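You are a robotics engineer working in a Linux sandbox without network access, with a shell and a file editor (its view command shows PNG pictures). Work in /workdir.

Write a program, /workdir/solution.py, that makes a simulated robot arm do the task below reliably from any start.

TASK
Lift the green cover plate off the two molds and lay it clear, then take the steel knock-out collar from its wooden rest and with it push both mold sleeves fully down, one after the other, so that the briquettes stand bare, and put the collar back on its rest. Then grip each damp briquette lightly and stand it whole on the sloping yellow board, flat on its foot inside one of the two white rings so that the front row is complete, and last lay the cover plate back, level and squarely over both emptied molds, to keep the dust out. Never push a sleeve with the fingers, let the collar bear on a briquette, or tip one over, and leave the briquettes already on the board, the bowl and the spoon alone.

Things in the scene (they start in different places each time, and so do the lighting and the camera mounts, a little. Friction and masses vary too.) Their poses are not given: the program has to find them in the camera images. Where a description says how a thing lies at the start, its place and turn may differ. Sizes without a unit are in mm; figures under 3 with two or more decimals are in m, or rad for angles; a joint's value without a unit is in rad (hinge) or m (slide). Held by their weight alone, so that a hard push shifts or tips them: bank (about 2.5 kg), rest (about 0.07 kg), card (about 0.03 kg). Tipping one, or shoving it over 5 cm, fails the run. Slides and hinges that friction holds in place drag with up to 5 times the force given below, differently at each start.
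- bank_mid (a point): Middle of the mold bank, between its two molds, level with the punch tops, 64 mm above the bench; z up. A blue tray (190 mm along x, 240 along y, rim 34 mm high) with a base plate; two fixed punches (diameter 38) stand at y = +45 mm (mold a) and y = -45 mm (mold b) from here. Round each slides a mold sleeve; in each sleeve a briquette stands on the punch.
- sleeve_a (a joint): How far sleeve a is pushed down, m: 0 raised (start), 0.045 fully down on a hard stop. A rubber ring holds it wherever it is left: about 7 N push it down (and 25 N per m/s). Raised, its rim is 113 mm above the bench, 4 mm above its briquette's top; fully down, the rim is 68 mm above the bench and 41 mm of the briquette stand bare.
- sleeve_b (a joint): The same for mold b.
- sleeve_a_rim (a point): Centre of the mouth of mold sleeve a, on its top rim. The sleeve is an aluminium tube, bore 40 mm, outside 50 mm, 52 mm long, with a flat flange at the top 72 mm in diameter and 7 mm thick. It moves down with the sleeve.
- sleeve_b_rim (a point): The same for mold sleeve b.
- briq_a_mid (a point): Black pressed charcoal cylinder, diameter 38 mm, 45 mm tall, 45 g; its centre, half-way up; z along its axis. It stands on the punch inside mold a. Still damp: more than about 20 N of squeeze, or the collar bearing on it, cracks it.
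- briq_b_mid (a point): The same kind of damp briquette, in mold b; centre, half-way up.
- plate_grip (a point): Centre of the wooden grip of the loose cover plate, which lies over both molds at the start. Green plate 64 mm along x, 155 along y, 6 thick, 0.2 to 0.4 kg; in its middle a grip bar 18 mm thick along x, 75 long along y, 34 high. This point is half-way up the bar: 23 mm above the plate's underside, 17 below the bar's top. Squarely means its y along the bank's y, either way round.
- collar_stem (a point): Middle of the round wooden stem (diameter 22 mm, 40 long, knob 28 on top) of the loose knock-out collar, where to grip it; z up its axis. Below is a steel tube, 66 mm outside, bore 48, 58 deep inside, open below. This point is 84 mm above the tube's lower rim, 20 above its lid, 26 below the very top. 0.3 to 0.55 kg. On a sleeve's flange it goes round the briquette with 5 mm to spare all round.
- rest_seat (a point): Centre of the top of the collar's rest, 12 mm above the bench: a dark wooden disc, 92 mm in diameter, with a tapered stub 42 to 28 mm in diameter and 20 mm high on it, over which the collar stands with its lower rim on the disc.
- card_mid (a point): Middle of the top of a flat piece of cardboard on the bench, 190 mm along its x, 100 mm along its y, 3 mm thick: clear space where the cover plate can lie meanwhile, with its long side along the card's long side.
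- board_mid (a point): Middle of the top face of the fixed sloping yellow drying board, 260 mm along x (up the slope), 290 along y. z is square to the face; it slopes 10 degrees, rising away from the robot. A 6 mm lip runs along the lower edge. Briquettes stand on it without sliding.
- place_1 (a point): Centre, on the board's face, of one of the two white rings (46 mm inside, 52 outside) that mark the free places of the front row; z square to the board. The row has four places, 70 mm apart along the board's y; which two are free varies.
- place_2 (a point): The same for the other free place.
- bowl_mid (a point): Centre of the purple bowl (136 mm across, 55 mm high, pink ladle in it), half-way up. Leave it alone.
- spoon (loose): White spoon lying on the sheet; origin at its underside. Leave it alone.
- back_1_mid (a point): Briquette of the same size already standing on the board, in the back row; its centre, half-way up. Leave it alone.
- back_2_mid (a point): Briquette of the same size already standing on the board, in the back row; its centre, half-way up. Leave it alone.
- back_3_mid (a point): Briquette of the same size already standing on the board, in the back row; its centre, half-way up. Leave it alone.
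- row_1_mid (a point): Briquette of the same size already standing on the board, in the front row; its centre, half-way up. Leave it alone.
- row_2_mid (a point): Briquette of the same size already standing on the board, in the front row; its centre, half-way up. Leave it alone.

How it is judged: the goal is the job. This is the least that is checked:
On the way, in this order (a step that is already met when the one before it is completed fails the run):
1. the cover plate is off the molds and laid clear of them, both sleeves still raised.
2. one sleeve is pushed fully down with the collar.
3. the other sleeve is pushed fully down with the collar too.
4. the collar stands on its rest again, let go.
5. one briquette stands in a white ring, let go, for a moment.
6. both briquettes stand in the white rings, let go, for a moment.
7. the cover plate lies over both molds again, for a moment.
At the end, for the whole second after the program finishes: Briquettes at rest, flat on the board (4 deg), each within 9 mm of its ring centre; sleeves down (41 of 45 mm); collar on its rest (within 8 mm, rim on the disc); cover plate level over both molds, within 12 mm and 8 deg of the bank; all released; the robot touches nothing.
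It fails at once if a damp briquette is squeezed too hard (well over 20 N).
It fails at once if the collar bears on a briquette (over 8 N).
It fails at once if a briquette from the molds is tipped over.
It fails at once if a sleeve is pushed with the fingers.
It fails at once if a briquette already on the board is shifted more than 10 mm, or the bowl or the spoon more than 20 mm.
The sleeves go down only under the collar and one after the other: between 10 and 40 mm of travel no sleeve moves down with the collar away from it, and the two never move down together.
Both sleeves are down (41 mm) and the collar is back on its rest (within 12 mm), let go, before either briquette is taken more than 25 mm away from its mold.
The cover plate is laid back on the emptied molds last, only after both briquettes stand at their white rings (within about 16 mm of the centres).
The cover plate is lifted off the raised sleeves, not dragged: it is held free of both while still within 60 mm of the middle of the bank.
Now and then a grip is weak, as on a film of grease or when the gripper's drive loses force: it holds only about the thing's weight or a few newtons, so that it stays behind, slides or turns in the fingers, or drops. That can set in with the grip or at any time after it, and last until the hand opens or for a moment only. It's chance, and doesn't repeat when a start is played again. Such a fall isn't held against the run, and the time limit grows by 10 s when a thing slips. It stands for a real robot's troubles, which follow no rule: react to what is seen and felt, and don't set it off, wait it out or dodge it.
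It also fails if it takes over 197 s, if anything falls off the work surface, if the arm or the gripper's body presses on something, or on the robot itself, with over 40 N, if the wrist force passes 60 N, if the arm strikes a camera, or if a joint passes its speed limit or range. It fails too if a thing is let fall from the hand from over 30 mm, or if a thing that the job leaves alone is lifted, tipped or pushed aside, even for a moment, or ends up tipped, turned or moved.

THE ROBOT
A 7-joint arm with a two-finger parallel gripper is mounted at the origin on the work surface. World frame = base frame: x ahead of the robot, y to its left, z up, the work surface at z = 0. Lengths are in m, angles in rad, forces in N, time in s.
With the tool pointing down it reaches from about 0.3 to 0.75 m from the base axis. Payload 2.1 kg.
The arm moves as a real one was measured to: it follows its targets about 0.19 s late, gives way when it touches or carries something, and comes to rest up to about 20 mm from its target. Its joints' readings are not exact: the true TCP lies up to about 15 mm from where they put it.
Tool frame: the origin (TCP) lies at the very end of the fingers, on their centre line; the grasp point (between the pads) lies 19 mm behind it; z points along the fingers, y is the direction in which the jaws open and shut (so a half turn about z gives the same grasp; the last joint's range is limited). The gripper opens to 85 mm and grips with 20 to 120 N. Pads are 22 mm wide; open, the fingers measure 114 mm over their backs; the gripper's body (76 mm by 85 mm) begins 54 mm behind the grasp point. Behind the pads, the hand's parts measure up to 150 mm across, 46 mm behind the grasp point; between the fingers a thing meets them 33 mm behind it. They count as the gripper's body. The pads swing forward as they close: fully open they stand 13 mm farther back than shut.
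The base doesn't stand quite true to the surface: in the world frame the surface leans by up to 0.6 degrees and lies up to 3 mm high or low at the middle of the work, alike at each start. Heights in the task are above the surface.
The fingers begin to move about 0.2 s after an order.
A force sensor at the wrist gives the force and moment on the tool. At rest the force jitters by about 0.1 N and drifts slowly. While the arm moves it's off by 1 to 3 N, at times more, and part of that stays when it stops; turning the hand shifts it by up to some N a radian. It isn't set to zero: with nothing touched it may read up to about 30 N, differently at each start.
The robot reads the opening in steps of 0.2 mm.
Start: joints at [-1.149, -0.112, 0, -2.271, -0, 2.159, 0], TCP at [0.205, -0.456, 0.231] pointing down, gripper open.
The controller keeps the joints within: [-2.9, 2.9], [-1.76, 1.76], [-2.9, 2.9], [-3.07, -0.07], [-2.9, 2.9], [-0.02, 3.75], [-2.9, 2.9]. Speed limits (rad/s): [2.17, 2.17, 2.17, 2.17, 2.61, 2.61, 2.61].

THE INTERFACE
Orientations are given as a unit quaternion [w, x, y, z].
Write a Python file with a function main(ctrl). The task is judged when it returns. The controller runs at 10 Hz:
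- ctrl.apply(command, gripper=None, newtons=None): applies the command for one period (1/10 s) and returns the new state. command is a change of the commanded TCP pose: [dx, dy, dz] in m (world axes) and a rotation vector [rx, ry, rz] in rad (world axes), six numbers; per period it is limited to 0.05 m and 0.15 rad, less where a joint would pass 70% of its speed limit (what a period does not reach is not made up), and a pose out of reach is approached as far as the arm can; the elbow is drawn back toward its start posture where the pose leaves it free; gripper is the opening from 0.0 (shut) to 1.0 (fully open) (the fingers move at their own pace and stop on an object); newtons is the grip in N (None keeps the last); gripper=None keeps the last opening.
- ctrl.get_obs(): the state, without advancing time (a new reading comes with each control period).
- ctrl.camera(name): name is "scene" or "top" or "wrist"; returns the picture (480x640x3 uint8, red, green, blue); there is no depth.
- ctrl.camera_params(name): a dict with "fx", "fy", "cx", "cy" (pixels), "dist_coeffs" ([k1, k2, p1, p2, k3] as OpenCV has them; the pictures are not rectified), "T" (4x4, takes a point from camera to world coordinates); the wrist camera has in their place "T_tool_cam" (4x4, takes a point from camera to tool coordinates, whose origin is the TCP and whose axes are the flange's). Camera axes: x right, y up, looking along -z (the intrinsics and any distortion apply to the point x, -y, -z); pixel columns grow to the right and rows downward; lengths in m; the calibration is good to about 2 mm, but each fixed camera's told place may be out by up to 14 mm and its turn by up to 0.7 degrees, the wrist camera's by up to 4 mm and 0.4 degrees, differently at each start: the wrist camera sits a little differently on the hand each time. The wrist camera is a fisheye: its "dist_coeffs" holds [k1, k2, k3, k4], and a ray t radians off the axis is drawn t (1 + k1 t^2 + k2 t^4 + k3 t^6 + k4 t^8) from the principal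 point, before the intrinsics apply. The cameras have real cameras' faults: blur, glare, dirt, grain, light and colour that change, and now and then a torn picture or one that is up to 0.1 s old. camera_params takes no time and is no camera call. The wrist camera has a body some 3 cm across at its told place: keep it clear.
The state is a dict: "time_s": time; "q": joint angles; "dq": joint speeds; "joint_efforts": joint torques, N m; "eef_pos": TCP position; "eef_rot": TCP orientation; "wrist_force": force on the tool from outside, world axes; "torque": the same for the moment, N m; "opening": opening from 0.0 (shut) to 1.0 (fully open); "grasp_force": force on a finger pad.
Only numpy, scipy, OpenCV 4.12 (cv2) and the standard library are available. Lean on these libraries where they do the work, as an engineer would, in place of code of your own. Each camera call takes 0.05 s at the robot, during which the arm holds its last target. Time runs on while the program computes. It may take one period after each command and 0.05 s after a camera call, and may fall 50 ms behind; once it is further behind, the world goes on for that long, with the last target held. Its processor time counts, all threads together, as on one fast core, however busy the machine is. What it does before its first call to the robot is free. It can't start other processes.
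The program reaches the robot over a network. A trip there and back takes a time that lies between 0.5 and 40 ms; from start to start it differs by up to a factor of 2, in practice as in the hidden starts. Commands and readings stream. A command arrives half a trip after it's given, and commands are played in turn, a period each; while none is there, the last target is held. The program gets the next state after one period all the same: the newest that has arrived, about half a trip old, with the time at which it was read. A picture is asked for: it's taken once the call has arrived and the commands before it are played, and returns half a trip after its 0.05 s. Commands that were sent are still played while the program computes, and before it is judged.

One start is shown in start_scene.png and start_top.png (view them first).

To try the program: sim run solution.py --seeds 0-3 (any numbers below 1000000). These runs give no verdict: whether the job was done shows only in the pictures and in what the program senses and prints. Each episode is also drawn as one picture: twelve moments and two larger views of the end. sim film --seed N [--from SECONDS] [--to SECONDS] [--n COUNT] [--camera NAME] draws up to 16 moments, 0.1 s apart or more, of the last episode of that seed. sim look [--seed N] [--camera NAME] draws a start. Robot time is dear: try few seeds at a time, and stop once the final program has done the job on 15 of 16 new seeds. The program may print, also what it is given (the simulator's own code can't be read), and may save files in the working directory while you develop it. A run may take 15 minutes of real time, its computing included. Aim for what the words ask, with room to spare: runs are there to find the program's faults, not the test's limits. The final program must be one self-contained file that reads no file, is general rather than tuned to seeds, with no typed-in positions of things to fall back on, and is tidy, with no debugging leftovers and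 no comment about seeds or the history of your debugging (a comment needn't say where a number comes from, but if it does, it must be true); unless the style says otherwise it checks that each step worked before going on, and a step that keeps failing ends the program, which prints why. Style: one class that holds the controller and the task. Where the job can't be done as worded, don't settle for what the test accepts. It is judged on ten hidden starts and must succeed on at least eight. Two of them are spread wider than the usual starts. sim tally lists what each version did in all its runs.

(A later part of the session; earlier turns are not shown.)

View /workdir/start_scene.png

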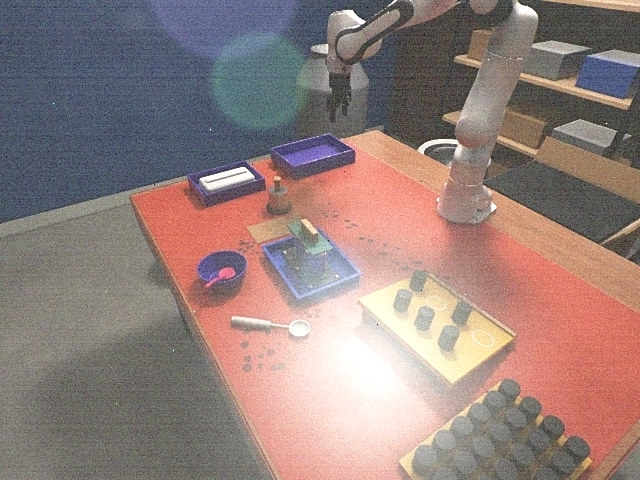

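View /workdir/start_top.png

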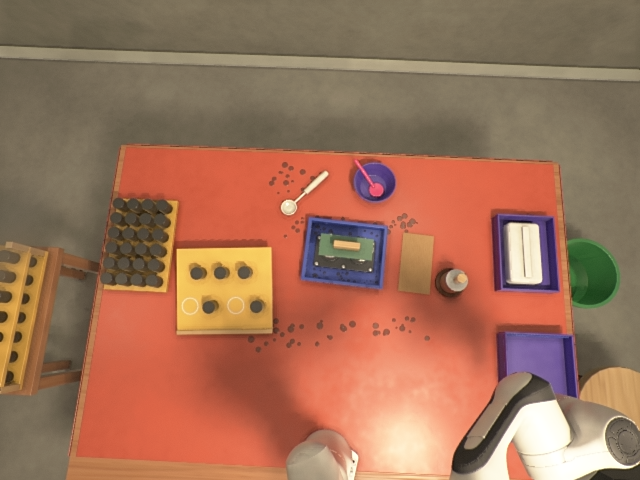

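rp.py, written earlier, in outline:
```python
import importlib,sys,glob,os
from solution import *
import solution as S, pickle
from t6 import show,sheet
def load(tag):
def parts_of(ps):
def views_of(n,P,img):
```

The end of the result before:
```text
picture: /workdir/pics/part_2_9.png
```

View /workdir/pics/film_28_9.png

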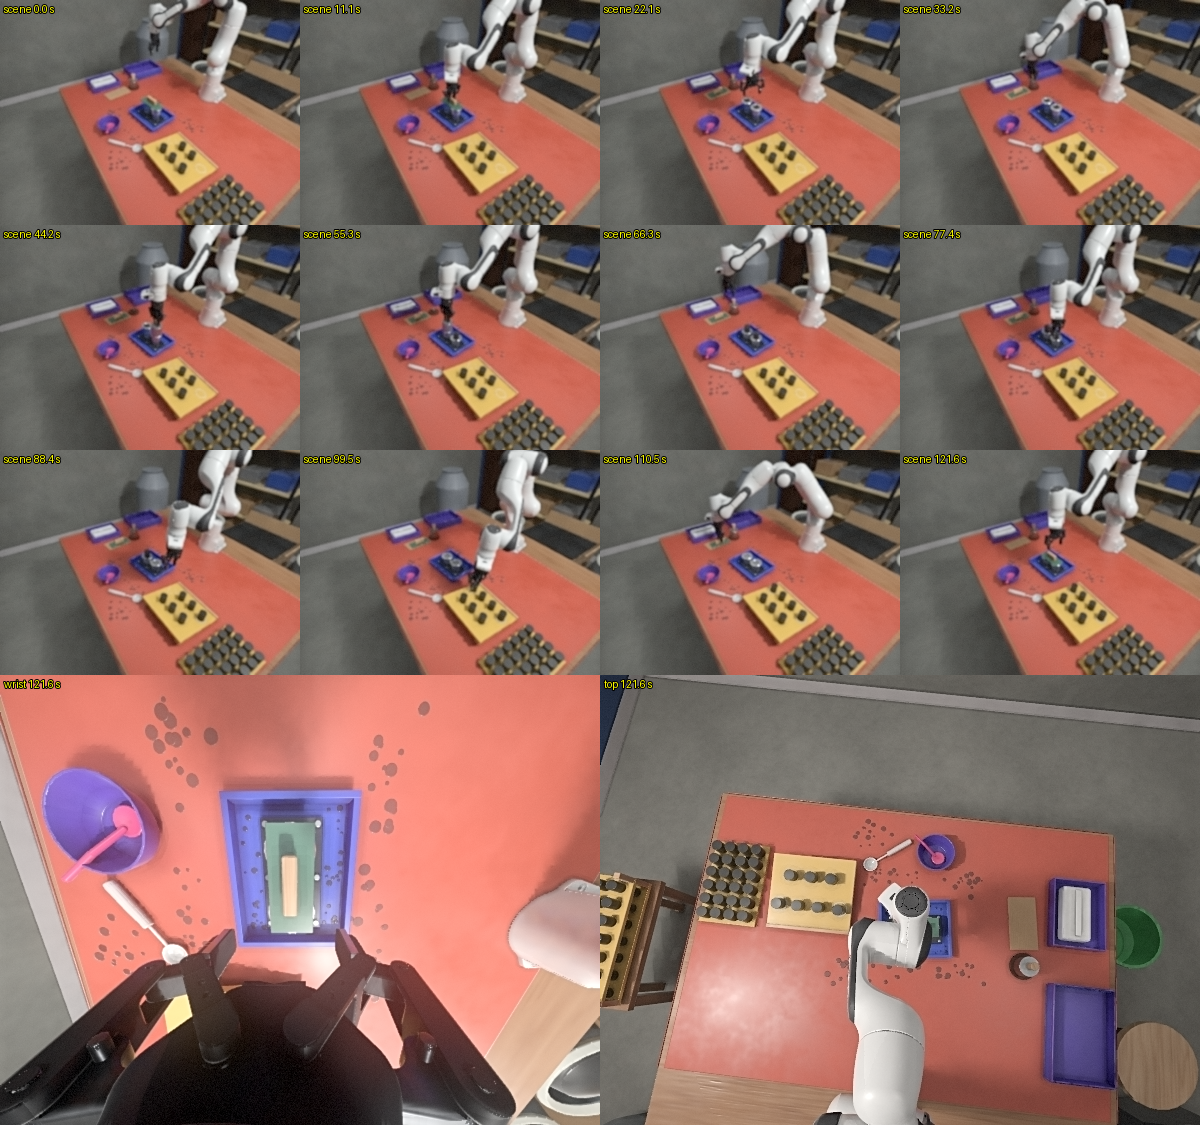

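```bash
cd /workdir; python3 -c "
import cv2,numpy as np
im=cv2.imread('pics/part_2_9.png');h,w=im.shape[0]//4,im.shape[1]//4
T=[cv2.resize(im[r*h+90:r*h+165,c*w+165:c*w+255],None,fx=5,fy=5,interpolation=2) for r in range(4) for c in range(4)]
cv2.imwrite('m1.png',np.vstack([np.hstack(T[i:i+4]) for i in range(0,16,4)]))"
```

View /workdir/m1.png

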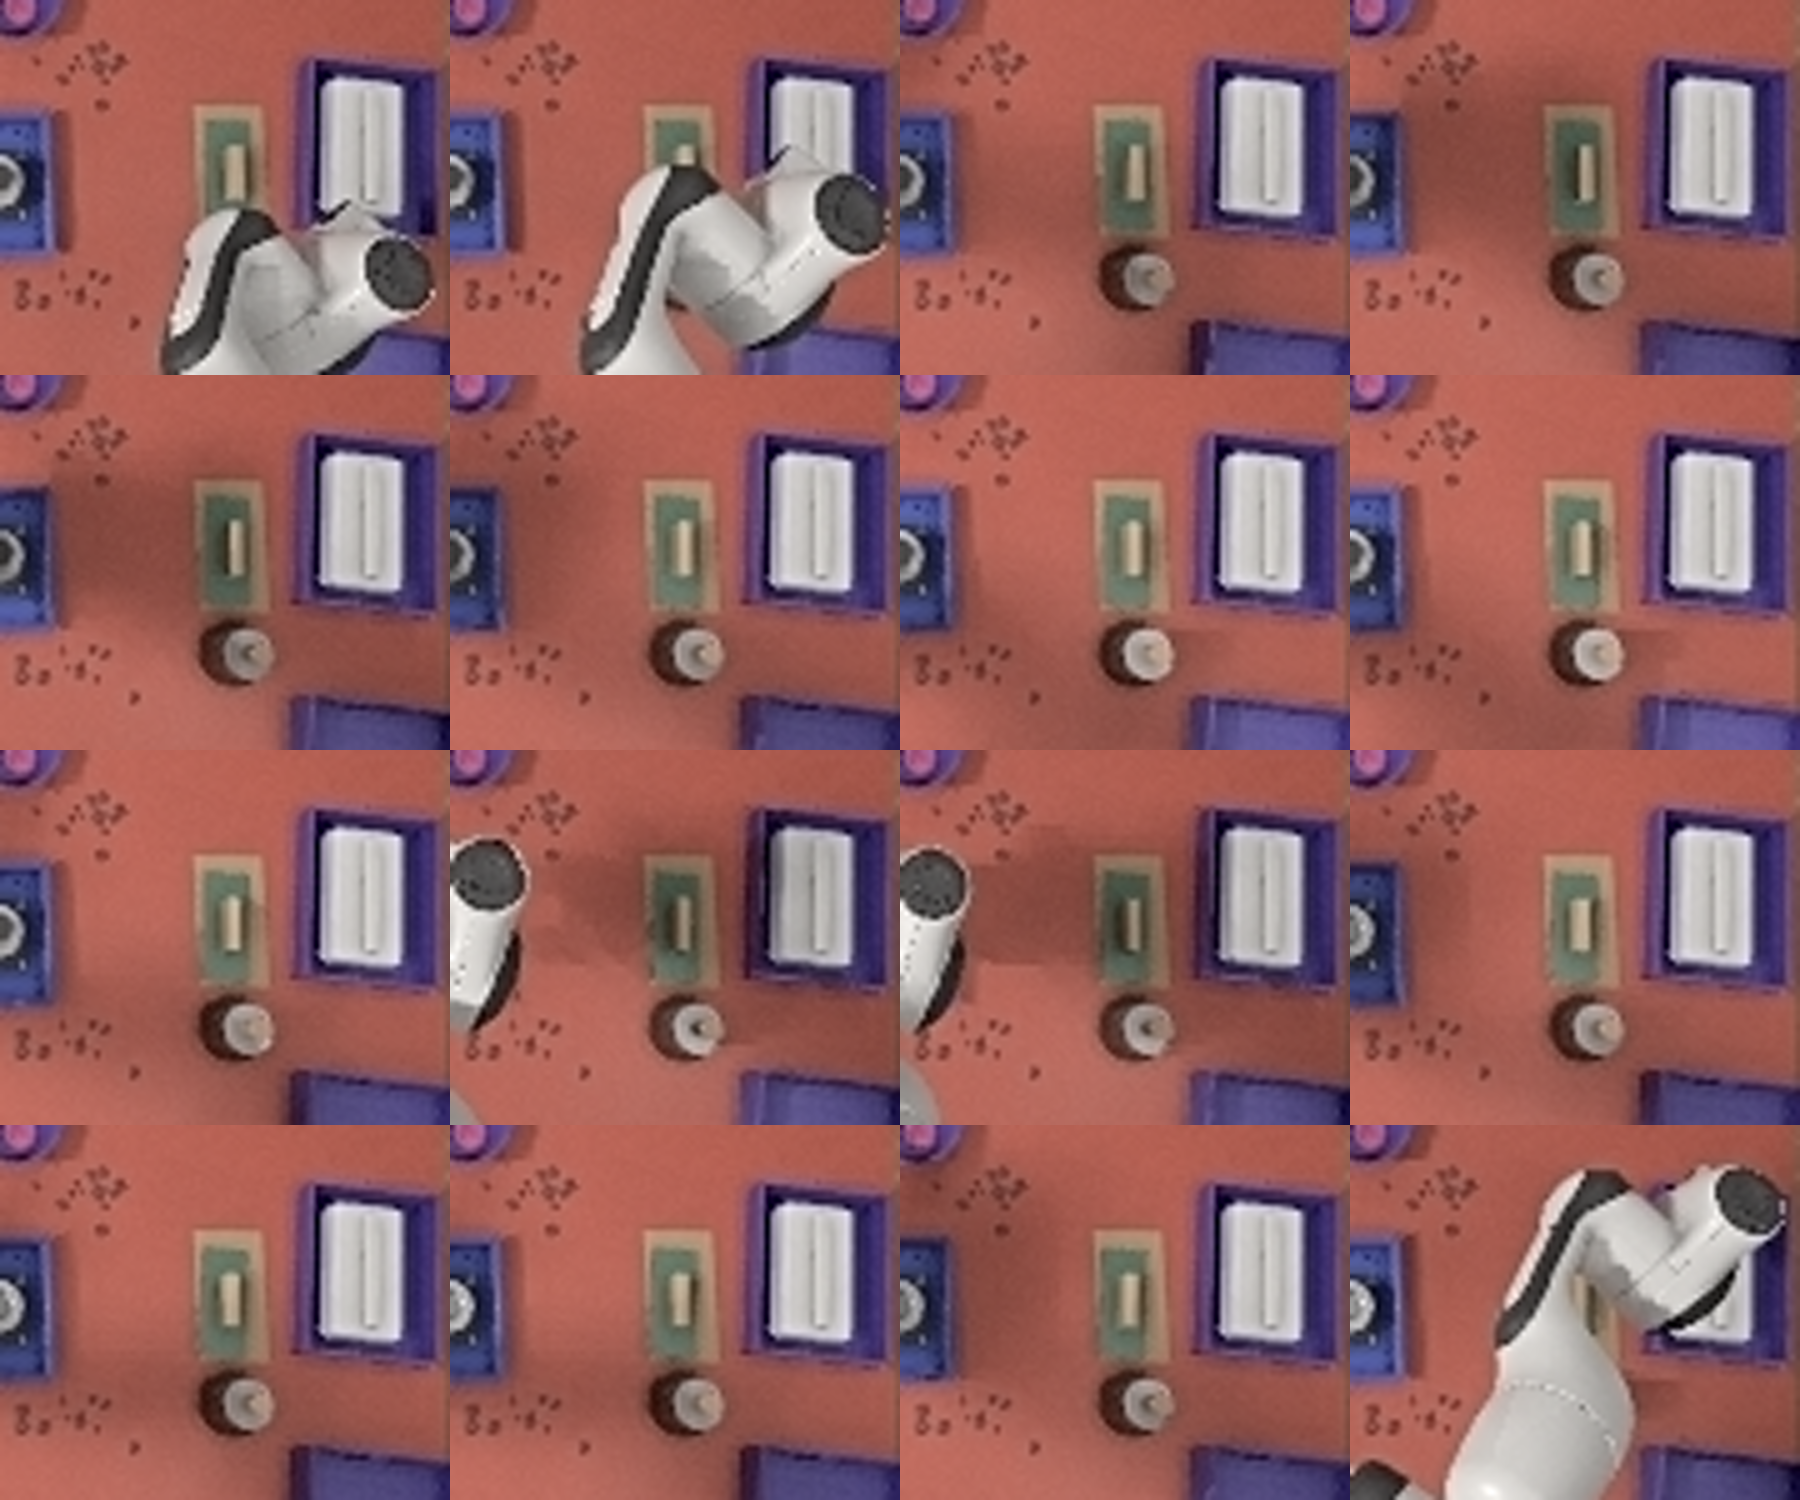

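```bash
cd /workdir; cat > t7.py <<'E'
from rp import *
np.set_printoptions(precision=2)
for tag in ['0.3394_0.0110','0.3472_0.0146','0.3671_0.0037']:
    P,log,notes,img=load(tag)
    for n in notes:
        if n['name'].split(':')[0] in('calibrate','board'):
          parts=parts_of(n['parts'])
          for v in views_of(n,P,img):
            row=[]
            for i,p in enumerate(parts):
                if p.colour is None: continue
                e=visible_edges(v,[p]+[SimpleNamespace(**{**vars(q),'colour':None}) for q in parts if q.solid],n['r']['pose'],n['r']['mount_error'])
                if len(e.points)<10: continue
                o,w=match_edges(e,4);s=sample(v.picture,e.pixels[:,None]+(o[:,None]+[-4,4])[...,None]*e.normals[:,None])
                lg=np.log((s+5)/(262-s));d=s[:,1]-s[:,0];k=e.colours*d;f=(k*(lg[:,1]-lg[:,0])).sum(1)/np.abs(k).sum(1)
                A=np.c_[o*0+1,e.normals];c=np.linalg.lstsq(A*w[:,None],o*w,rcond=None)[0]
                row.append('%d: o %.1f f %.1f (%.1f %.1f)'%(i,c[0],np.median(f),c[1],c[2]))
            print(n['name'],' | '.join(row))
    g=notes[0]['g'];last=None
    E={}
    for k in range(3,len(g)):
        i,goal,fn,ld=g[k]
        if fn in('touch','push_sleeve'):
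            o=log[i][3];e=twist_between(goal,pose(o['eef_pos'],Rotation.from_quat(o['eef_rot'],scalar_first=True).as_rotvec()))*1e3
            e=np.r_[goal[:3,:3].T@e[:3],goal[:3,:3].T@e[3:]]
            if g[k-1][2]!=fn or g[k-1][0]!=i-1: key=(fn,round(o['time_s'],1));E[key]=[]
            E[key].append(e)
    for k,e in E.items(): e=np.array(e);print(k,len(e),'max',np.abs(e).max(0)[[0,1,3,4]],'end',e[-1][[0,1,3,4]])
    from collections import Counter;print(Counter(x[2] for x in g),len(log)-len(g))
E
python3 t7.py
```

```text
calibrate:7 0: o 0.5 f -0.4 (0.0 0.4) | 1: o 0.3 f -2.4 (0.1 -0.4) | 3: o -1.1 f 2.9 (-0.0 -0.3) | 4: o -0.3 f -2.2 (0.2 0.2) | 6: o -0.5 f 2.3 (-0.1 0.3)
calibrate:7 0: o 0.2 f -0.3 (-0.0 0.2) | 1: o -0.4 f -2.3 (0.2 -0.0) | 3: o -0.1 f 2.2 (-0.5 0.1) | 4: o -0.2 f -2.1 (0.3 -0.7) | 6: o -1.0 f 2.5 (0.2 -0.3)
board:15 0: o 0.0 f -1.4 (0.0 0.2) | 1: o -2.0 f 1.4 (0.3 0.6) | 2: o 0.9 f -1.4 (0.4 0.8) | 3: o -1.7 f 2.2 (-0.0 -0.2) | 5: o -0.8 f 1.3 (0.6 -1.9) | 7: o -2.3 f 1.3 (0.8 -1.0) | 8: o 1.3 f -1.3 (0.9 -0.8) | 9: o -0.6 f 1.1 (1.3 1.2) | 11: o -0.5 f 1.0 (1.4 -0.8) | 13: o -1.3 f 1.3 (1.7 -1.3)
('touch', 14.3) 21 max [1.92 1.96 8.45 6.13] end [-0.06  0.35 -3.92  1.93]
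('touch', 30.3) 17 max [1.58 2.29 1.56 0.82] end [-0.6   1.35 -0.18  0.65]
('touch', 40.1) 13 max [1.43 2.95 1.81 6.35] end [1.43 0.08 0.29 6.21]
('push_sleeve', 41.4) 34 max [1.33 0.47 0.88 5.8 ] end [ 0.68 -0.42 -0.1   1.6 ]
('touch', 49.4) 13 max [2.09 0.62 2.19 3.1 ] end [ 2.09 -0.38  1.26  3.1 ]
('push_sleeve', 50.7) 35 max [2.13 0.86 1.29 6.71] end [ 1.1  -0.76  0.74  2.39]
('touch', 59.5) 11 max [3.79 3.06 2.67 3.73] end [ 0.12  0.3  -1.33  3.62]
('touch', 61.0) 7 max [1.06 0.78 2.45 2.29] end [-0.82 -0.27  1.29 -0.7 ]
('touch', 80.0) 14 max [2.13 1.26 3.84 4.24] end [-0.19 -0.36 -0.39  0.78]
('touch', 98.0) 17 max [2.21 2.16 4.11 3.88] end [-1.87 -0.95  1.65 -1.01]
('touch', 112.9) 14 max [1.17 1.96 4.75 4.13] end [-0.71 -0.26  1.74  0.8 ]
Counter({'move': 495, 'settle': 292, 'touch': 127, 'push_sleeve': 69, 'unload': 5}) 110
calibrate:7 0: o 0.2 f -0.5 (0.1 0.2) | 1: o 0.3 f -3.3 (-0.1 -1.0) | 3: o -1.6 f 3.5 (-0.1 -0.5) | 4: o 0.1 f -3.3 (-0.1 0.1) | 6: o -1.3 f 3.6 (-0.1 0.1)
calibrate:7 0: o 0.3 f -0.8 (0.1 0.3) | 1: o -0.1 f -3.1 (-0.4 0.1) | 3: o -0.8 f 3.1 (-0.0 0.3) | 4: o 0.6 f -2.9 (-0.4 -0.9) | 6: o -1.4 f 3.3 (-0.4 -0.8)
board:15 0: o 0.6 f -1.5 (0.6 0.5) | 1: o -2.2 f 1.5 (0.2 1.1) | 2: o 1.0 f -1.6 (0.1 1.1) | 3: o -1.2 f 2.2 (-0.5 0.3) | 5: o -2.1 f 1.4 (0.5 0.1) | 6: o 1.3 f -1.4 (0.8 0.3) | 7: o -0.6 f 1.2 (0.2 -0.0) | 9: o -1.3 f 2.2 (1.5 1.3) | 11: o -1.0 f 1.3 (1.9 1.1) | 13: o -1.0 f 2.1 (2.0 -0.6)
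('touch', 15.6) 19 max [ 2.25  2.93 14.01  8.69] end [-0.17 -0.   -1.73  1.79]
('touch', 31.3) 15 max [3.18 2.48 3.52 6.02] end [ 0.89  0.75 -1.59  3.08]
('touch', 41.0) 10 max [0.73 3.69 2.5  3.58] end [ 0.73 -0.17  1.46  1.88]
('push_sleeve', 42.0) 33 max [0.96 1.52 4.25 4.76] end [-0.63  0.13  0.17 -0.5 ]
('touch', 50.9) 12 max [2.2  1.57 1.96 2.88] end [ 2.05 -0.02 -0.47  1.5 ]
('push_sleeve', 52.1) 34 max [2.03 0.96 1.74 6.44] end [ 1.05  0.36 -0.71  2.24]
('touch', 61.1) 11 max [3.62 2.94 2.47 3.46] end [ 0.42  0.1  -2.18  3.32]
('touch', 62.6) 7 max [0.31 0.8  1.88 2.69] end [ 0.02 -0.59  1.2   1.33]
('touch', 83.3) 12 max [1.01 1.41 3.86 1.78] end [-0.71  0.92 -2.27  0.04]
('touch', 100.7) 17 max [2.49 2.52 1.88 2.99] end [-1.27 -0.24 -1.52  0.58]
('touch', 116.5) 15 max [2.57 1.24 2.98 1.37] end [-1.49  0.55 -1.11 -1.37]
Counter({'move': 509, 'settle': 334, 'touch': 118, 'push_sleeve': 67, 'unload': 5}) 110
calibrate:7 0: o 0.4 f -0.4 (0.1 -0.2) | 1: o 1.0 f -1.5 (0.9 -0.0) | 3: o -1.8 f 1.5 (0.8 -0.2) | 4: o 0.0 f -1.9 (0.5 0.7) | 6: o -0.9 f 1.9 (0.6 0.0)
calibrate:7 0: o 0.2 f -0.3 (-0.0 0.3) | 1: o -0.5 f -2.1 (0.2 0.2) | 3: o -0.5 f 2.2 (-0.3 0.1) | 4: o -0.2 f -3.0 (0.1 -0.6) | 6: o -1.2 f 3.2 (0.2 -0.3)
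board:15 0: o 1.8 f -0.9 (1.5 1.8) | 1: o -1.7 f 1.1 (0.7 1.3) | 2: o 1.0 f -1.2 (0.8 1.2) | 3: o -0.8 f 1.7 (0.5 0.3) | 5: o -0.6 f 1.6 (-0.0 -0.1) | 7: o -2.2 f 0.3 (1.6 1.6) | 8: o 1.9 f -0.6 (1.5 2.4) | 9: o -1.0 f 0.9 (0.4 1.0) | 11: o -0.3 f 1.7 (1.5 0.1) | 13: o -0.7 f 1.7 (1.4 0.6)
('touch', 16.2) 16 max [ 2.44  2.66 13.13  9.25] end [-0.59 -0.86  0.38 -0.68]
('touch', 31.5) 14 max [1.56 1.3  2.08 1.85] end [ 1.56 -0.31 -0.24  1.77]
('touch', 41.8) 11 max [0.82 2.98 1.91 5.29] end [ 0.67  0.02 -1.81  5.29]
('push_sleeve', 42.9) 34 max [0.76 0.59 1.7  5.32] end [ 0.76 -0.17  0.05  4.03]
('touch', 51.9) 15 max [2.4  1.59 1.6  8.71] end [ 2.39 -0.2  -1.59  8.71]
('push_sleeve', 53.4) 34 max [2.34 0.75 1.53 8.45] end [ 0.77 -0.71  0.56  2.02]
('touch', 62.7) 6 max [1.64 2.74 8.12 3.58] end [-0.5  -1.55  5.42 -0.54]
('touch', 63.7) 7 max [ 0.95  2.71  6.78 10.13] end [-0.02 -0.9   3.4   0.57]
('touch', 83.3) 12 max [0.73 1.06 3.82 4.89] end [ 0.48 -0.52 -0.63  0.07]
('touch', 101.3) 14 max [2.11 0.66 1.74 3.65] end [-1.86 -0.37 -0.15 -1.53]
('touch', 116.9) 14 max [1.19 1.67 4.48 2.07] end [-0.75  0.14  1.45 -2.07]
Counter({'move': 522, 'settle': 333, 'touch': 109, 'push_sleeve': 68, 'unload': 5}) 110
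```

```bash
cd /workdir; cat > t8.py <<'E'
from rp import *
P,log,notes=pickle.load(open(f'd/run_{sys.argv[1]}.pkl','rb'))
for i,goal,fn,ld in notes[0]['g']:
    o=log[i][3]
    if float(sys.argv[2])<o['time_s']<float(sys.argv[3]):
        e=twist_between(goal,pose(o['eef_pos'],Rotation.from_quat(o['eef_rot'],scalar_first=True).as_rotvec()))
        print('%.1f %-7s'%(o['time_s'],fn[:7]),e*1e3,'cmd',log[i][0]*1e3,'dq',o['dq']*1e2,'F',o['wrist_force'],'gf %.1f'%o['grasp_force'])
E
python3 t8.py 0.3472_0.0146 36.5 47
```

```text
36.5 move    [ -5.4 -62.9  -1.1   4.2  11.6  -4.2] cmd [ 5.4 35.1 -0.2  0.1 -0.7  0.4] dq [ 31.4 -28.8  31.5 -35.7   9.5   5.2  56. ] F [ 4.8 -0.6  1.1] gf 87.9
36.6 move    [ -3.6 -66.2  -1.8   6.2  12.4  -3.1] cmd [ 5.5 37.5 -0.   0.4 -1.3  0.4] dq [ 37.3 -34.9  38.2 -36.7  14.1   1.9  63.9] F [ 3.7 -0.8  1.9] gf 87.9
36.7 move    [ -2.8 -66.7  -1.1   6.5  12.3  -1.5] cmd [ 5.5 38.5  0.   0.4 -1.5  0.2] dq [ 41.8 -37.4  42.6 -34.7  17.7   0.2  69.8] F [ 6.1 -0.1  2. ] gf 87.9
36.8 move    [ -3.3 -65.2   0.2   5.   10.9  -0.1] cmd [ 5.3 38.2 -0.   0.6 -1.6  0.1] dq [ 45.4 -35.1  44.6 -29.9  19.8  -0.   73.6] F [4.6 0.8 0.9] gf 87.9
36.9 move    [ -5.  -62.4   1.5   2.2   8.8   0.9] cmd [ 5.2 36.8 -0.2  0.8 -1.6  0. ] dq [ 47.  -28.7  44.8 -22.5  19.4  -0.   75.6] F [5.3 0.2 2. ] gf 87.9
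37.0 move    [ -7.6 -58.6   2.5  -1.6   6.4   1.4] cmd [ 4.9 34.2 -0.2  1.2 -1.4 -0. ] dq [ 46.6 -19.4  43.  -13.5  17.    0.9  75.5] F [5.  1.  3.4] gf 87.9
37.1 move    [-10.1 -53.7   3.   -5.7   3.4   1.7] cmd [ 4.6 30.5 -0.3  1.6 -1.1 -0.1] dq [44.2 -8.8 39.1 -4.1 12.5  2.1 72.9] F [ 5.4 -0.1  2.3] gf 87.8
37.2 move    [-12.  -47.6   3.   -9.3  -0.4   1.7] cmd [11.2 26.6 -1.4 11.   7.6  1.1] dq [40.2  0.3 32.9 -0.1  7.6  7.9 66.9] F [4.2 0.4 3.1] gf 87.8
37.3 move    [-13.8 -40.5   2.2 -13.   -4.4   1.7] cmd [ 3.2 20.5 -0.2  2.5  0.3  0. ] dq [33.3  6.  25.8  6.4  2.   3.9 57.3] F [4.4 1.8 2.2] gf 87.8
37.4 move    [-13.9 -31.3   2.  -14.2  -6.5   1.6] cmd [ 0.5 13.5  0.3  3.   8.7 -0.1] dq [28.9 12.7 15.8 13.3 -0.1  0.4 45.7] F [4.7 2.3 1.8] gf 87.8
37.5 move    [-12.2 -18.5   2.  -10.9  -6.3   1.3] cmd [-0.2  4.9  0.2  1.9  6.9 -0.2] dq [24.9 15.2  4.5 14.3  0.1  0.  31. ] F [4.5 2.2 2.1] gf 87.8
37.6 move    [-9.8 -7.2  3.8 -5.2 -4.8  1.2] cmd [  4.1  -3.5  -3.2 -16.7 -13.5   6. ] dq [14.4 13.5  0.1 11.1 -0.  -0.1 15.3] F [4.6 1.8 1.7] gf 87.8
37.7 move    [-7.8 -2.6  4.6 -2.3 -2.7  1.9] cmd [ 1.4 -2.9 -2.1 -1.4  0.4 -3.3] dq [ 4.5 11.1 -2.1  4.9 -7.2  5.7  6.6] F [4.9 1.6 2. ] gf 87.8
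37.8 settle  [-5.9 -3.9  2.4 -4.  -2.7  0.8] cmd [ 1.6  0.6 -0.1  0.8  0.5 -0.4] dq [  5.8   9.8 -11.9   1.3  -9.2   6.1   2.8] F [4.9 0.8 2. ] gf 87.9
37.9 settle  [-4.4 -6.8  0.3 -4.1 -1.  -1.6] cmd [ 1.1  0.9 -0.1  0.9  0.4 -0. ] dq [  9.    9.1 -15.2   2.9  -6.9   2.7   1.3] F [4.7 0.5 1.5] gf 87.9
38.0 settle  [-2.9 -8.2 -0.8 -2.7  1.  -3.4] cmd [-2.6  5.6  0.7  8.5 11.9  0.9] dq [ 12.1   7.5 -13.8   4.5  -3.2  -0.    2.7] F [4.6 0.1 2.1] gf 87.9
38.1 settle  [-1.9 -6.3 -1.1  1.8  2.5 -3.8] cmd [-0.4  2.6  0.5  5.3  4.1 -1.1] dq [ 16.6   5.6 -11.6   4.3   0.1   0.1   4.7] F [ 5.4 -0.2  2.4] gf 87.9
38.2 settle  [-1.2 -2.4 -1.   5.7  2.8 -2.8] cmd [  1.   -1.    0.  -11.5  -2.7   4.5] dq [ 17.3   3.6 -10.    3.5   0.1   0.    6.7] F [5.  0.3 1.6] gf 87.9
38.3 settle  [-0.8  0.6 -0.7  5.3  2.2 -0.4] cmd [ 0.5  0.4  0.1 -1.6 -1.9  0.7] dq [13.8  2.2 -8.1  2.4 -8.5  0.1  8.8] F [4.8 0.9 1.9] gf 87.9
38.4 settle  [-0.4  1.7 -0.4  1.9  1.3  1.3] cmd [-1.2 -3.8  2.  -5.5 -6.  -2.9] dq [11.8  0.8 -9.5  1.  -7.1  0.   6.2] F [5.1 1.  2.2] gf 87.9
38.9 move    [ 0.4 -1.7  2.6 -2.5 -1.2  0.3] cmd [-0.1  4.2 -6.8 22.  -7.7  4.5] dq [ 1.7  0.  -1.4  0.  -0.1 -0.1  0. ] F [4.8 0.5 2.1] gf 87.9
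39.0 move    [ 0.3 -0.5  4.4 -0.6 -1.3  2.8] cmd [ 0.2 -0.9 -2.1 -7.  -0.4 -7.1] dq [10.6  2.4 -9.2 -0.1 -0.   2.4 -0. ] F [4.5 0.4 2.5] gf 87.9
39.0 settle  [ 0.7  0.7  3.3  2.2 -1.4  3.2] cmd [ 0.2 -1.4 -0.1 -5.5 -0.4 -1.9] dq [ 9.7  4.8 -8.4 -0.1  0.   4.2  3.5] F [4.7 0.6 2.5] gf 87.9
39.1 settle  [ 0.9  1.5  1.7  4.4 -0.   0.6] cmd [ 0.3 -2.7 -0.3 -8.3 -0.5  1.1] dq [ 8.2  4.4 -7.7  0.  -3.1  2.5  4.5] F [4.7 1.  2.2] gf 87.9
39.2 settle  [ 1.1  0.6  0.5  1.   1.1 -0.1] cmd [-1.7 -1.7  1.9 -1.9 -3.8  2.4] dq [ 7.   2.7 -8.5 -0.1 -9.1  0.9  4.8] F [4.5 0.3 1.7] gf 87.9
39.4 settle  [ 1.1 -1.1  0.1 -1.9  1.3  0.2] cmd [-2.2  1.8  1.7 10.  -0.7  8.3] dq [  8.    0.2 -10.6  -0.5  -2.8   0.1  -0. ] F [4.7 0.2 2.3] gf 87.9
39.5 settle  [ 1.1 -1.4  0.2  0.2  1.5 -1. ] cmd [-1.2  4.2  0.1 11.   1.7 -2. ] dq [ 12.    0.  -12.2  -0.3  -0.1  -0.1  -0.1] F [4.8 0.2 2. ] gf 87.9
39.5 settle  [ 0.9 -0.5  0.3  2.4  1.7  0.5] cmd [-0.  -0.1 -0.2 -7.5 -1.7 -4.1] dq [12.6  0.  -9.8 -0.5 -0.1  0.   0. ] F [ 4.8 -0.   2.1] gf 87.9
39.6 settle  [0.4 1.3 0.3 3.7 2.1 3.6] cmd [  0.5  -2.5  -0.2 -11.3  -2.2  -4.4] dq [ 8.8 -0.1 -4.9 -0.5  0.  -0.   2.8] F [4.6 0.2 2. ] gf 87.9
39.8 settle  [0.  2.3 0.1 2.3 2.1 2.4] cmd [ 0.6 -3.5 -0.1 -4.2 -1.2 -2.1] dq [ 5.6 -0.1 -3.6 -0.7 -7.3  0.8  8.7] F [4.4 0.6 2. ] gf 87.9
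39.9 settle  [ 0.2  1.1  0.  -2.5  0.9  0.6] cmd [ 0.  -1.9  0.1  3.   0.8  9.5] dq [ 4.5 -0.1 -7.3 -0.8 -6.9  0.9  2.3] F [4.6 1.1 2. ] gf 87.9
40.0 settle  [ 0.4 -1.2 -0.1 -3.7  0.7 -1.4] cmd [-1.6  3.8  0.4 21.6  6.   8.6] dq [  6.3  -0.  -11.8  -0.5   0.7  -0.    0.1] F [4.6 0.6 1.8] gf 87.9
40.0 settle  [ 0.5 -2.8 -0.  -1.1  1.1 -5.5] cmd [-0.7  3.3  0.2  1.   1.5  1.1] dq [ 11.1   0.  -13.9  -0.3  -0.    0.   -0.1] F [ 5.  -0.   2.2] gf 87.9
40.1 settle  [ 0.4 -2.3  0.1  1.   1.2 -5.1] cmd [ 0.7  1.5 -0.4 -4.3 -0.2 -3.9] dq [10.3  0.1 -7.  -0.1 -0.2  0.1 -0. ] F [ 4.9 -0.2  2.4] gf 87.9
40.2 settle  [ 0.1  0.   0.2  1.9  1.1 -0.2] cmd [ 0.7 -0.9 -0.6 -9.2 -0.9 -2.6] dq [ 7.6 -0.1 -2.   0.   0.  -0.  -0. ] F [4.8 0.1 2.4] gf 87.9
40.4 settle  [-0.4  2.3  0.2  2.1  1.2  4.9] cmd [ 0.8 -2.8 -0.4 -6.5 -0.6 -3.9] dq [ 5.   0.1 -1.   0.1  0.1  0.2  0. ] F [4.6 1.  1.9] gf 87.9
40.5 settle  [-0.5  2.8  0.2  1.1  0.9  6.9] cmd [ 0.8 -3.5 -0.1 -2.1 -0.3 -4.9] dq [ 3.1 -0.  -4.   0.  -4.8  0.1  2.3] F [4.7 1.  1.9] gf 87.9
40.5 settle  [-0.1  0.6  0.3 -1.7  0.4  4.9] cmd [ 0.1 -0.  -0.2  2.9  0.3 -1.9] dq [ 1.8  0.  -7.6 -0.  -4.5  0.1  0.6] F [5.  0.3 1.9] gf 87.9
40.6 settle  [ 0.5 -2.1  0.5 -1.5  0.2  0.3] cmd [-0.3  3.2 -0.3 13.2  1.8 -1.1] dq [ 3.2  0.  -8.4  0.  -0.   0.1  0. ] F [4.8 0.3 2.3] gf 87.9
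40.8 settle  [ 0.7 -3.2  0.6  0.1  0.2 -2.9] cmd [-0.7  4.8 -0.4  1.3  0.2 -0.3] dq [ 7.   0.  -7.9 -0.  -0.1 -0.   0.1] F [5.1 0.2 2.1] gf 87.9
40.9 settle  [ 0.5 -2.   0.6  1.3  0.3 -1.8] cmd [ 0.2 -0.2 -0.4 -5.8 -0.8 -1.7] dq [ 8.4 -0.1 -2.6 -0.1 -0.1  0.   4.6] F [ 5.2 -0.3  2. ] gf 87.9
41.0 settle  [-0.1  1.1  0.6  1.5  0.4 -1.8] cmd [ 0.3 -0.6 -0.4 -5.3 -0.5  2.5] dq [ 7.2  0.1 -0.2 -0.2  0.1  0.   7.4] F [4.7 0.6 1.9] gf 87.9
41.0 touch   [-0.8  3.6  1.9  1.5  0.7 -1. ] cmd [ 2.2 -5.1 -3.4 -1.1 -2.7 16.3] dq [ 5.6  0.1 -2.2 -0.7 -1.4  0.5  0.5] F [4.6 1.3 2.1] gf 87.9
41.1 touch   [-0.5  3.1  2.7 -0.2 -1.6  1.4] cmd [ 0.4 -2.  -1.5  0.1 -0.1  6.6] dq [ 3.9  0.9 -8.  -3.4 -5.9  7.1 -0. ] F [4.6 1.1 2.1] gf 87.9
41.2 touch   [ 0.1 -0.1  2.7 -2.1 -3.8 -1. ] cmd [-0.1  0.6 -1.4  5.3  1.  -2. ] dq [ 2.4  2.4 -9.3 -3.2 -3.7  6.  -0.1] F [4.6 0.8 1.7] gf 87.9
41.4 touch   [ 0.4 -2.6  2.2 -1.  -3.5 -6. ] cmd [-0.6  4.4 -1.2 11.   2.2 -4.3] dq [ 3.3  3.3 -7.3 -2.  -0.1  4.5 -0. ] F [4.7 0.4 1.8] gf 87.9
41.5 touch   [ 0.4 -2.9  1.9  0.4 -2.5 -7.3] cmd [ 0.6  2.9 -0.8 -3.2  0.5  0.2] dq [ 6.1  3.6 -4.6 -0.6  0.1  3.1  0. ] F [4.8 0.4 2. ] gf 87.9
41.5 touch   [ 0.3 -0.9  1.9  1.  -1.6 -3.1] cmd [-0.2 -0.5 -1.5 -5.5 -0.5 -1. ] dq [ 6.3  3.5 -0.3  0.2  0.1  3.   0. ] F [4.5 0.3 2. ] gf 87.9
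41.6 touch   [ 0.1  1.8  2.1  1.3 -1.1  2.7] cmd [-0.8 -1.3 -1.8 -5.  -1.  -1.8] dq [ 4.9  3.  -0.1 -0.1 -0.   2.7  0. ] F [4.4 0.6 2.2] gf 87.9
41.8 touch   [ 0.1  2.8  2.7  0.6 -1.3  6.2] cmd [ 0.8 -4.8 -1.3 -3.2 -0.2 -5.2] dq [ 1.7  0.3 -2.1 -0.1 -1.4 -0.2 -0.1] F [3.2 0.7 5.7] gf 88.2
41.9 touch   [ 0.4  2.   0.   0.9 -1.7  4.6] cmd [-5.1 -0.4  7.8  0.8 14.4 -1.7] dq [ 1.2  0.1 -4.7 -0.  -1.1 -0.4  0.1] F [4.9 1.1 3.5] gf 87.8
42.0 touch   [ 0.7  0.2  0.1  1.6 -1.7  0.7] cmd [-0.3  0.   0.2 -0.7  2.7 -1.4] dq [ 1.5  0.  -6.   0.1 -0.3 -0.  -0.1] F [4.8 0.4 2.6] gf 87.8
42.0 push_sl [ 1.  -1.3  0.1  2.  -1.8 -2.2] cmd [-1.6  2.  -0.2 -3.1  4.7  0.6] dq [ 1.8 -0.1 -4.2 -0.1 -1.2  0.2  0. ] F [4.9 0.3 2.2] gf 87.8
42.1 push_sl [ 1.  -1.4  3.1  1.5 -1.9 -1.3] cmd [  5.8   3.3  -8.2   1.8 -21.2  -0.2] dq [ 3.2 -0.1 -0.9  0.1 -1.3  0.1 -0. ] F [4.9 0.1 2.1] gf 87.8
42.2 push_sl [ 0.7 -0.4  5.9 -1.  -2.3  1.3] cmd [-0.2  0.7 -3.   1.   0.5 -2.4] dq [ 3.4  0.1  0.  -0.1 -6.3  1.8  7.3] F [ 4.3 -0.8  5.5] gf 88.6
42.4 push_sl [ 0.8  0.   8.9 -3.9 -3.8  0.7] cmd [ 0.  -0.2 -3.  10.3  1.7  3.7] dq [ 2.8 -0.1 -2.1 -0.2 -1.5  0.5  2. ] F [ 2.9 -1.9  8. ] gf 88.8
42.5 push_sl [ 0.8 -0.3 11.8 -3.1 -4.3 -0.2] cmd [-1.3 -0.7 -2.9  9.4  7.  13. ] dq [ 5.4 -0.1 -6.4 -0.4  0.1  0.7 -0. ] F [ 2.2 -0.6 10.5] gf 88.4
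42.5 push_sl [ 0.7 -0.4 14.7 -1.8 -3.9 -1. ] cmd [-1.5  0.5 -3.  -0.5  5.5 -0.9] dq [ 6.9  0.  -7.7 -0.3 -0.   0.1  0. ] F [ 2.  -0.5 11.8] gf 88.3
42.6 push_sl [ 0.5 -0.5 17.5 -0.7 -3.6 -1.3] cmd [-1.4  0.1 -3.  -3.3  5.  -2.5] dq [ 3.7  0.  -4.1 -1.4 -0.1  1.6  0. ] F [ 2.6 -0.8 12.3] gf 88.3
42.8 push_sl [ 0.1 -0.5 19.8 -0.2 -3.9 -1.4] cmd [-1.2 -0.6 -3.  -5.4  4.4 -1.3] dq [ 1.6  0.1 -1.5 -2.9 -0.1  3.  -0.1] F [ 3.2 -0.7 12.4] gf 88.4
42.9 push_sl [-0.6 -0.6 21.6 -0.1 -3.7 -1.3] cmd [-0.7 -0.4 -2.9 -3.   4.2 -0.6] dq [ 0.7  0.9 -0.8 -3.1 -0.   4.9 -0. ] F [ 3.7 -0.9 12.4] gf 88.4
43.0 push_sl [-0.7 -0.6 23.   0.3 -3.8 -1.5] cmd [ 1.5  0.2 -1.9 -1.6  4.5 -0.4] dq [ 1.3  3.9 -1.3 -1.1 -0.1  3.8 -0. ] F [ 4.2 -0.9 12.1] gf 88.3
43.0 push_sl [-0.8 -0.7 24.   0.4 -1.3 -1.6] cmd [ 0.   0.  -2.7 -1.8  3.1 -0.2] dq [ 1.5  5.7 -1.7 -0.1 -0.2  2.9 -0. ] F [ 4.2 -0.6 12.3] gf 88.3
43.1 push_sl [-0.9 -0.6 24.4  0.5  1.7 -1.8] cmd [-2.3 -0.5 -4.  -2.4  0.4 -0.5] dq [ 1.6  6.8 -1.7 -0.1 -0.4  3.4 -0.1] F [ 3.7 -0.9 13. ] gf 88.6
43.2 push_sl [-1.  -0.6 24.5  0.1  4.5 -1.1] cmd [-1.  -0.3 -3.5 -2.5 -0.4 -0.5] dq [ 1.7  6.6 -1.5 -1.9 -1.1  6.7  0. ] F [ 3.7 -1.  12.9] gf 88.6
43.4 push_sl [-1.1 -0.6 24.1 -0.3  4.7  0. ] cmd [ 0.1  0.2 -3.  -0.  -0.6 -1.7] dq [ 1.7  6.  -1.2 -4.3 -1.3 10.8  0. ] F [ 4.6 -0.9 12.7] gf 88.5
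43.5 push_sl [-1.1 -0.6 23.7 -0.4  3.9  0.9] cmd [ 0.3  0.3 -3.   1.3 -1.1 -2.5] dq [ 1.6  5.9 -1.5 -3.7 -0.2 10.4 -0.1] F [ 4.4 -1.4 12.5] gf 88.4
43.5 push_sl [-1.1 -0.6 23.5  0.2  3.4  0.8] cmd [ 0.3  0.1 -3.   0.1 -1.2 -2.4] dq [ 1.6  5.9 -1.8 -3.5 -0.3  9.8 -0. ] F [ 4.2 -0.9 12.1] gf 88.5
43.6 push_sl [-1.1 -0.6 23.3  0.5  3.   1. ] cmd [ 0.3 -0.2 -3.  -2.3 -1.2 -1.1] dq [ 1.7  5.8 -1.6 -3.1 -0.8  9.5  0.7] F [ 3.7 -1.  12.9] gf 88.5
43.8 push_sl [-1.1 -0.5 23.2 -0.1  2.5  0.9] cmd [ 0.2 -0.1 -3.  -1.3 -0.9 -1.3] dq [ 1.6  6.  -1.1 -3.  -2.3  9.3  2.7] F [ 4.  -0.6 12.7] gf 88.5
43.9 push_sl [-1.1 -0.5 23.1 -1.1  2.   0.3] cmd [ 0.1  0.2 -3.   3.1 -0.   2.2] dq [ 1.8  6.1 -1.3 -2.7 -1.4  9.2  1.6] F [ 3.9 -0.9 13. ] gf 88.2
44.0 push_sl [-1.1 -0.5 23.  -0.7  1.9  0.1] cmd [ 0.1  0.4 -3.   5.5  0.4  4.6] dq [ 2.1  6.3 -2.3 -2.7 -0.1  9.   0. ] F [ 3.4 -1.  12.8] gf 88.2
44.0 push_sl [-1.1 -0.5 22.9 -0.1  1.9 -0.1] cmd [ 0.2 -0.1 -3.  -1.4 -0.7 -0.4] dq [ 2.6  6.2 -2.7 -2.5 -0.1  9.1  0. ] F [ 3.9 -0.5 12.8] gf 88.2
44.1 push_sl [-1.1 -0.4 22.8  0.4  1.8 -0.2] cmd [ 0.2 -0.3 -3.  -2.8 -0.9 -0.8] dq [ 1.7  6.4 -1.7 -2.4 -0.   8.9  0.1] F [ 4.2 -0.6 13. ] gf 88.4
44.2 push_sl [-1.1 -0.4 22.7  0.6  1.8  0. ] cmd [ 0.6 -0.2 -2.9 -2.5 -0.6 -0.7] dq [ 1.1  6.6 -1.  -2.2 -0.8  8.7 -0. ] F [ 3.7 -0.6 12.8] gf 88.5
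44.4 push_sl [-0.9 -0.4 23.   0.2  1.1  1.2] cmd [ 0.5  0.  -2.9 -1.1 -0.4 -1.1] dq [ 1.   1.1 -1.1  1.1 -2.1  6.   0.5] F [ 1.7 -0.6 22.4] gf 88.9
44.5 push_sl [-0.7 -0.3 26.  -0.7  0.3  1.5] cmd [-0.3  0.5 -3.1  2.2  0.6 -2.4] dq [ 1.3  0.1 -0.8 -0.  -1.2  0.2  2.1] F [ 0.4 -1.5 19.5] gf 88.7
44.5 push_sl [-0.8 -0.3 29.  -0.8  0.2  1. ] cmd [-1.2  0.1 -2.9  4.   6.   1.8] dq [ 1.5  0.1 -1.6 -0.2 -0.   0.1  0. ] F [ 0.5 -1.3 21. ] gf 88.7
44.6 push_sl [-0.9 -0.4 31.9 -0.6  0.4  0.9] cmd [-1.  -0.1 -2.9  0.1  5.3  1.5] dq [ 1.9 -0.1 -2.2 -0.2 -0.   0.1 -0.1] F [ 0.2 -1.2 22.6] gf 88.8
44.8 push_sl [-1.  -0.4 31.9 -0.4  0.5  0.8] cmd [-1.2 -0.2  0.  -1.4  4.9 -0.2] dq [ 1.6  0.1 -1.8  0.  -0.   0.1 -0.1] F [ 0.1 -1.2 23.9] gf 88.8
44.9 push_sl [-0.9 -0.4 25.5 -0.3  0.6  0.7] cmd [-1.6 -0.3  6.3 -1.4  4.8 -0.2] dq [ 1.3 -0.1 -1.4 -0.   0.  -0.  -0.1] F [ 0.  -1.5 23.9] gf 88.8
45.0 push_sl [-0.8 -0.3 19.1 -0.2  0.5  0.7] cmd [-1.7 -0.4  6.3 -1.3  4.8 -0.1] dq [ 1.2  0.1 -1.1  0.  -0.1  0.1 -0.1] F [ 0.3 -1.4 22.1] gf 88.8
45.0 push_sl [-0.7 -0.3 12.9 -0.   0.3  0.7] cmd [-0.3 -0.1  6.3 -0.5 -0.2 -0.1] dq [ 1.1 -0.2 -1.3 -0.1  0.1  0.  -0. ] F [ 1.  -1.3 18.9] gf 88.7
45.1 push_sl [-0.7 -0.3  6.5 -0.   0.8  0.7] cmd [  2.9   0.4   6.3   1.1 -10.9  -0.2] dq [ 1.1 -0.1 -1.1  0.1  0.1  0.1  0. ] F [ 3.  -1.1 14.4] gf 88.6
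45.2 push_sl [-0.6 -0.2  0.3  0.1  0.5  0.7] cmd [ 5.4  1.2  8.3  1.6 -1.4  0.4] dq [ 1.1 -0.2 -1.   0.   0.  -0.  -0. ] F [ 3.7 -0.8 10.6] gf 88.4
45.4 move    [-0.5 -0.1 -0.7  0.2  0.6  0.8] cmd [  5.9   0.8   3.9   2.6 -23.3  -0.2] dq [ 1.3  0.  -1.   0.2  0.1  0.5 -0.1] F [ 4.9 -0.4  4.1] gf 88.2
45.5 move    [-0.3  0.3 -3.7  0.3  0.3  1.5] cmd [-1.6 -0.4  4.4  0.   1.3  0.1] dq [ 1.9 -0.1 -0.1  0.2  0.2 -0.   0. ] F [4.7 0.4 2.2] gf 88.1
45.5 move    [-0.   1.3 -8.1  0.5 -0.5  3.6] cmd [ 0.1 -0.6  4.7  0.8  0.1 -0.3] dq [ 2.2  0.  -0.3  1.4 -0.   0.  -0. ] F [4.6 0.4 2. ] gf 88.1
45.6 move    [  1.2   2.1 -12.9   1.   -2.7   4.7] cmd [ 0.2 -1.6  6.   1.1  0.2 -1.2] dq [ 1.4 -0.8 -1.5  4.6 -0.1 -3.9 -0.1] F [4.7 1.2 1.6] gf 88.1
45.8 move    [  2.5   1.7 -16.9   1.1  -2.3   3.4] cmd [-0.2 -0.2  7.   1.1  0.4 -0.2] dq [  0.   -5.   -2.7   7.1  -0.  -13.7  -0. ] F [4.9 0.6 1.6] gf 88.1
45.9 move    [  3.5   0.7 -18.9   0.9  -0.8   0.7] cmd [-0.4  0.3  7.6  0.8  0.3  0.3] dq [ -0.   -9.9  -2.6   8.3   0.1 -19.3   0.1] F [4.9 0.2 1.8] gf 88.1
46.0 move    [  3.9   0.  -19.2   0.6   0.6  -0.9] cmd [-0.8  2.   7.6  0.2  0.1  1.8] dq [  0.4 -14.   -1.    7.6  -0.1 -22.7  -0. ] F [ 5.4 -0.   2.4] gf 88.1
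46.0 move    [  3.9   0.4 -18.1   0.3   0.9   0. ] cmd [-0.7  1.3  7.2  0.3 -0.   1.4] dq [  2.3 -15.9   0.1   7.    0.1 -22.5  -0. ] F [4.8 0.4 2.2] gf 88.1
46.1 move    [  3.7   1.8 -15.9   0.2  -0.4   3.1] cmd [-0.4 -0.8  6.4  0.3 -0.1 -0.4] dq [  3.2 -16.1  -0.1   6.4  -0.1 -20.9   0.1] F [5.2 0.8 2. ] gf 88.1
46.2 move    [  3.3   2.8 -12.8   0.1  -1.9   5.5] cmd [-0.  -2.7  5.1 -0.4 -0.1 -2.3] dq [  1.3 -14.8  -0.1   5.3  -0.  -18.5  -0.1] F [4.9 0.6 2.4] gf 88.1
46.4 move    [ 2.9  2.4 -9.2  0.2 -3.3  4.9] cmd [-0.3 -0.8  3.4 -0.7 -0.1 -1.1] dq [ -0.  -12.6  -2.5   3.7   0.  -15.    0. ] F [4.8 0.7 2.9] gf 88.1
46.5 move    [ 2.6  1.  -5.2  0.8 -4.4  1.8] cmd [-0.3 -0.3  1.3 -0.6  0.  -0.7] dq [ -0.   -9.6  -3.3   2.2  -0.  -10.4   0. ] F [5.1 0.2 2.3] gf 88.1
46.5 move    [ 2.2 -0.1 -4.2  1.3 -5.4 -0.5] cmd [-0.5  1.1  2.3 -1.4  0.   0.7] dq [ 0.1 -5.7 -1.5  0.5 -0.1 -5.7 -0.1] F [4.7 0.4 2.7] gf 88.1
46.6 move    [ 1.7 -0.4 -4.6  1.2 -5.1 -0.7] cmd [-0.5  1.6  2.3 -1.3  0.1  1.3] dq [ 0.8 -3.3 -0.1  1.   0.  -5.2  0. ] F [5.1 0.7 2.5] gf 88.1
46.8 move    [ 0.5  6.9 -3.2  1.  -4.   0.7] cmd [  1.4 -11.5   0.   -3.2  -0.2  14.1] dq [ 1.3 -2.4 -0.1  1.7  0.  -4.9 -0. ] F [5.3 1.1 2.3] gf 88.1
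46.9 move    [-1.1 22.2 -2.   0.5 -4.  -0.9] cmd [ -1.9 -17.9  -1.9  -3.1  -2.1   1. ] dq [ 0.1 -2.3 -7.8 -0.3 -5.2 -1.7 -0.4] F [4.1 1.9 2.1] gf 88.0
47.0 move    [-2.2 35.9 -1.3 -2.7 -4.4 -2.6] cmd [  1.4 -21.6  -0.2  -0.    0.    0.1] dq [ -0.8  -1.6 -23.7   0.1  -9.2  -1.8 -18.3] F [4.4 2.8 2. ] gf 88.0
```

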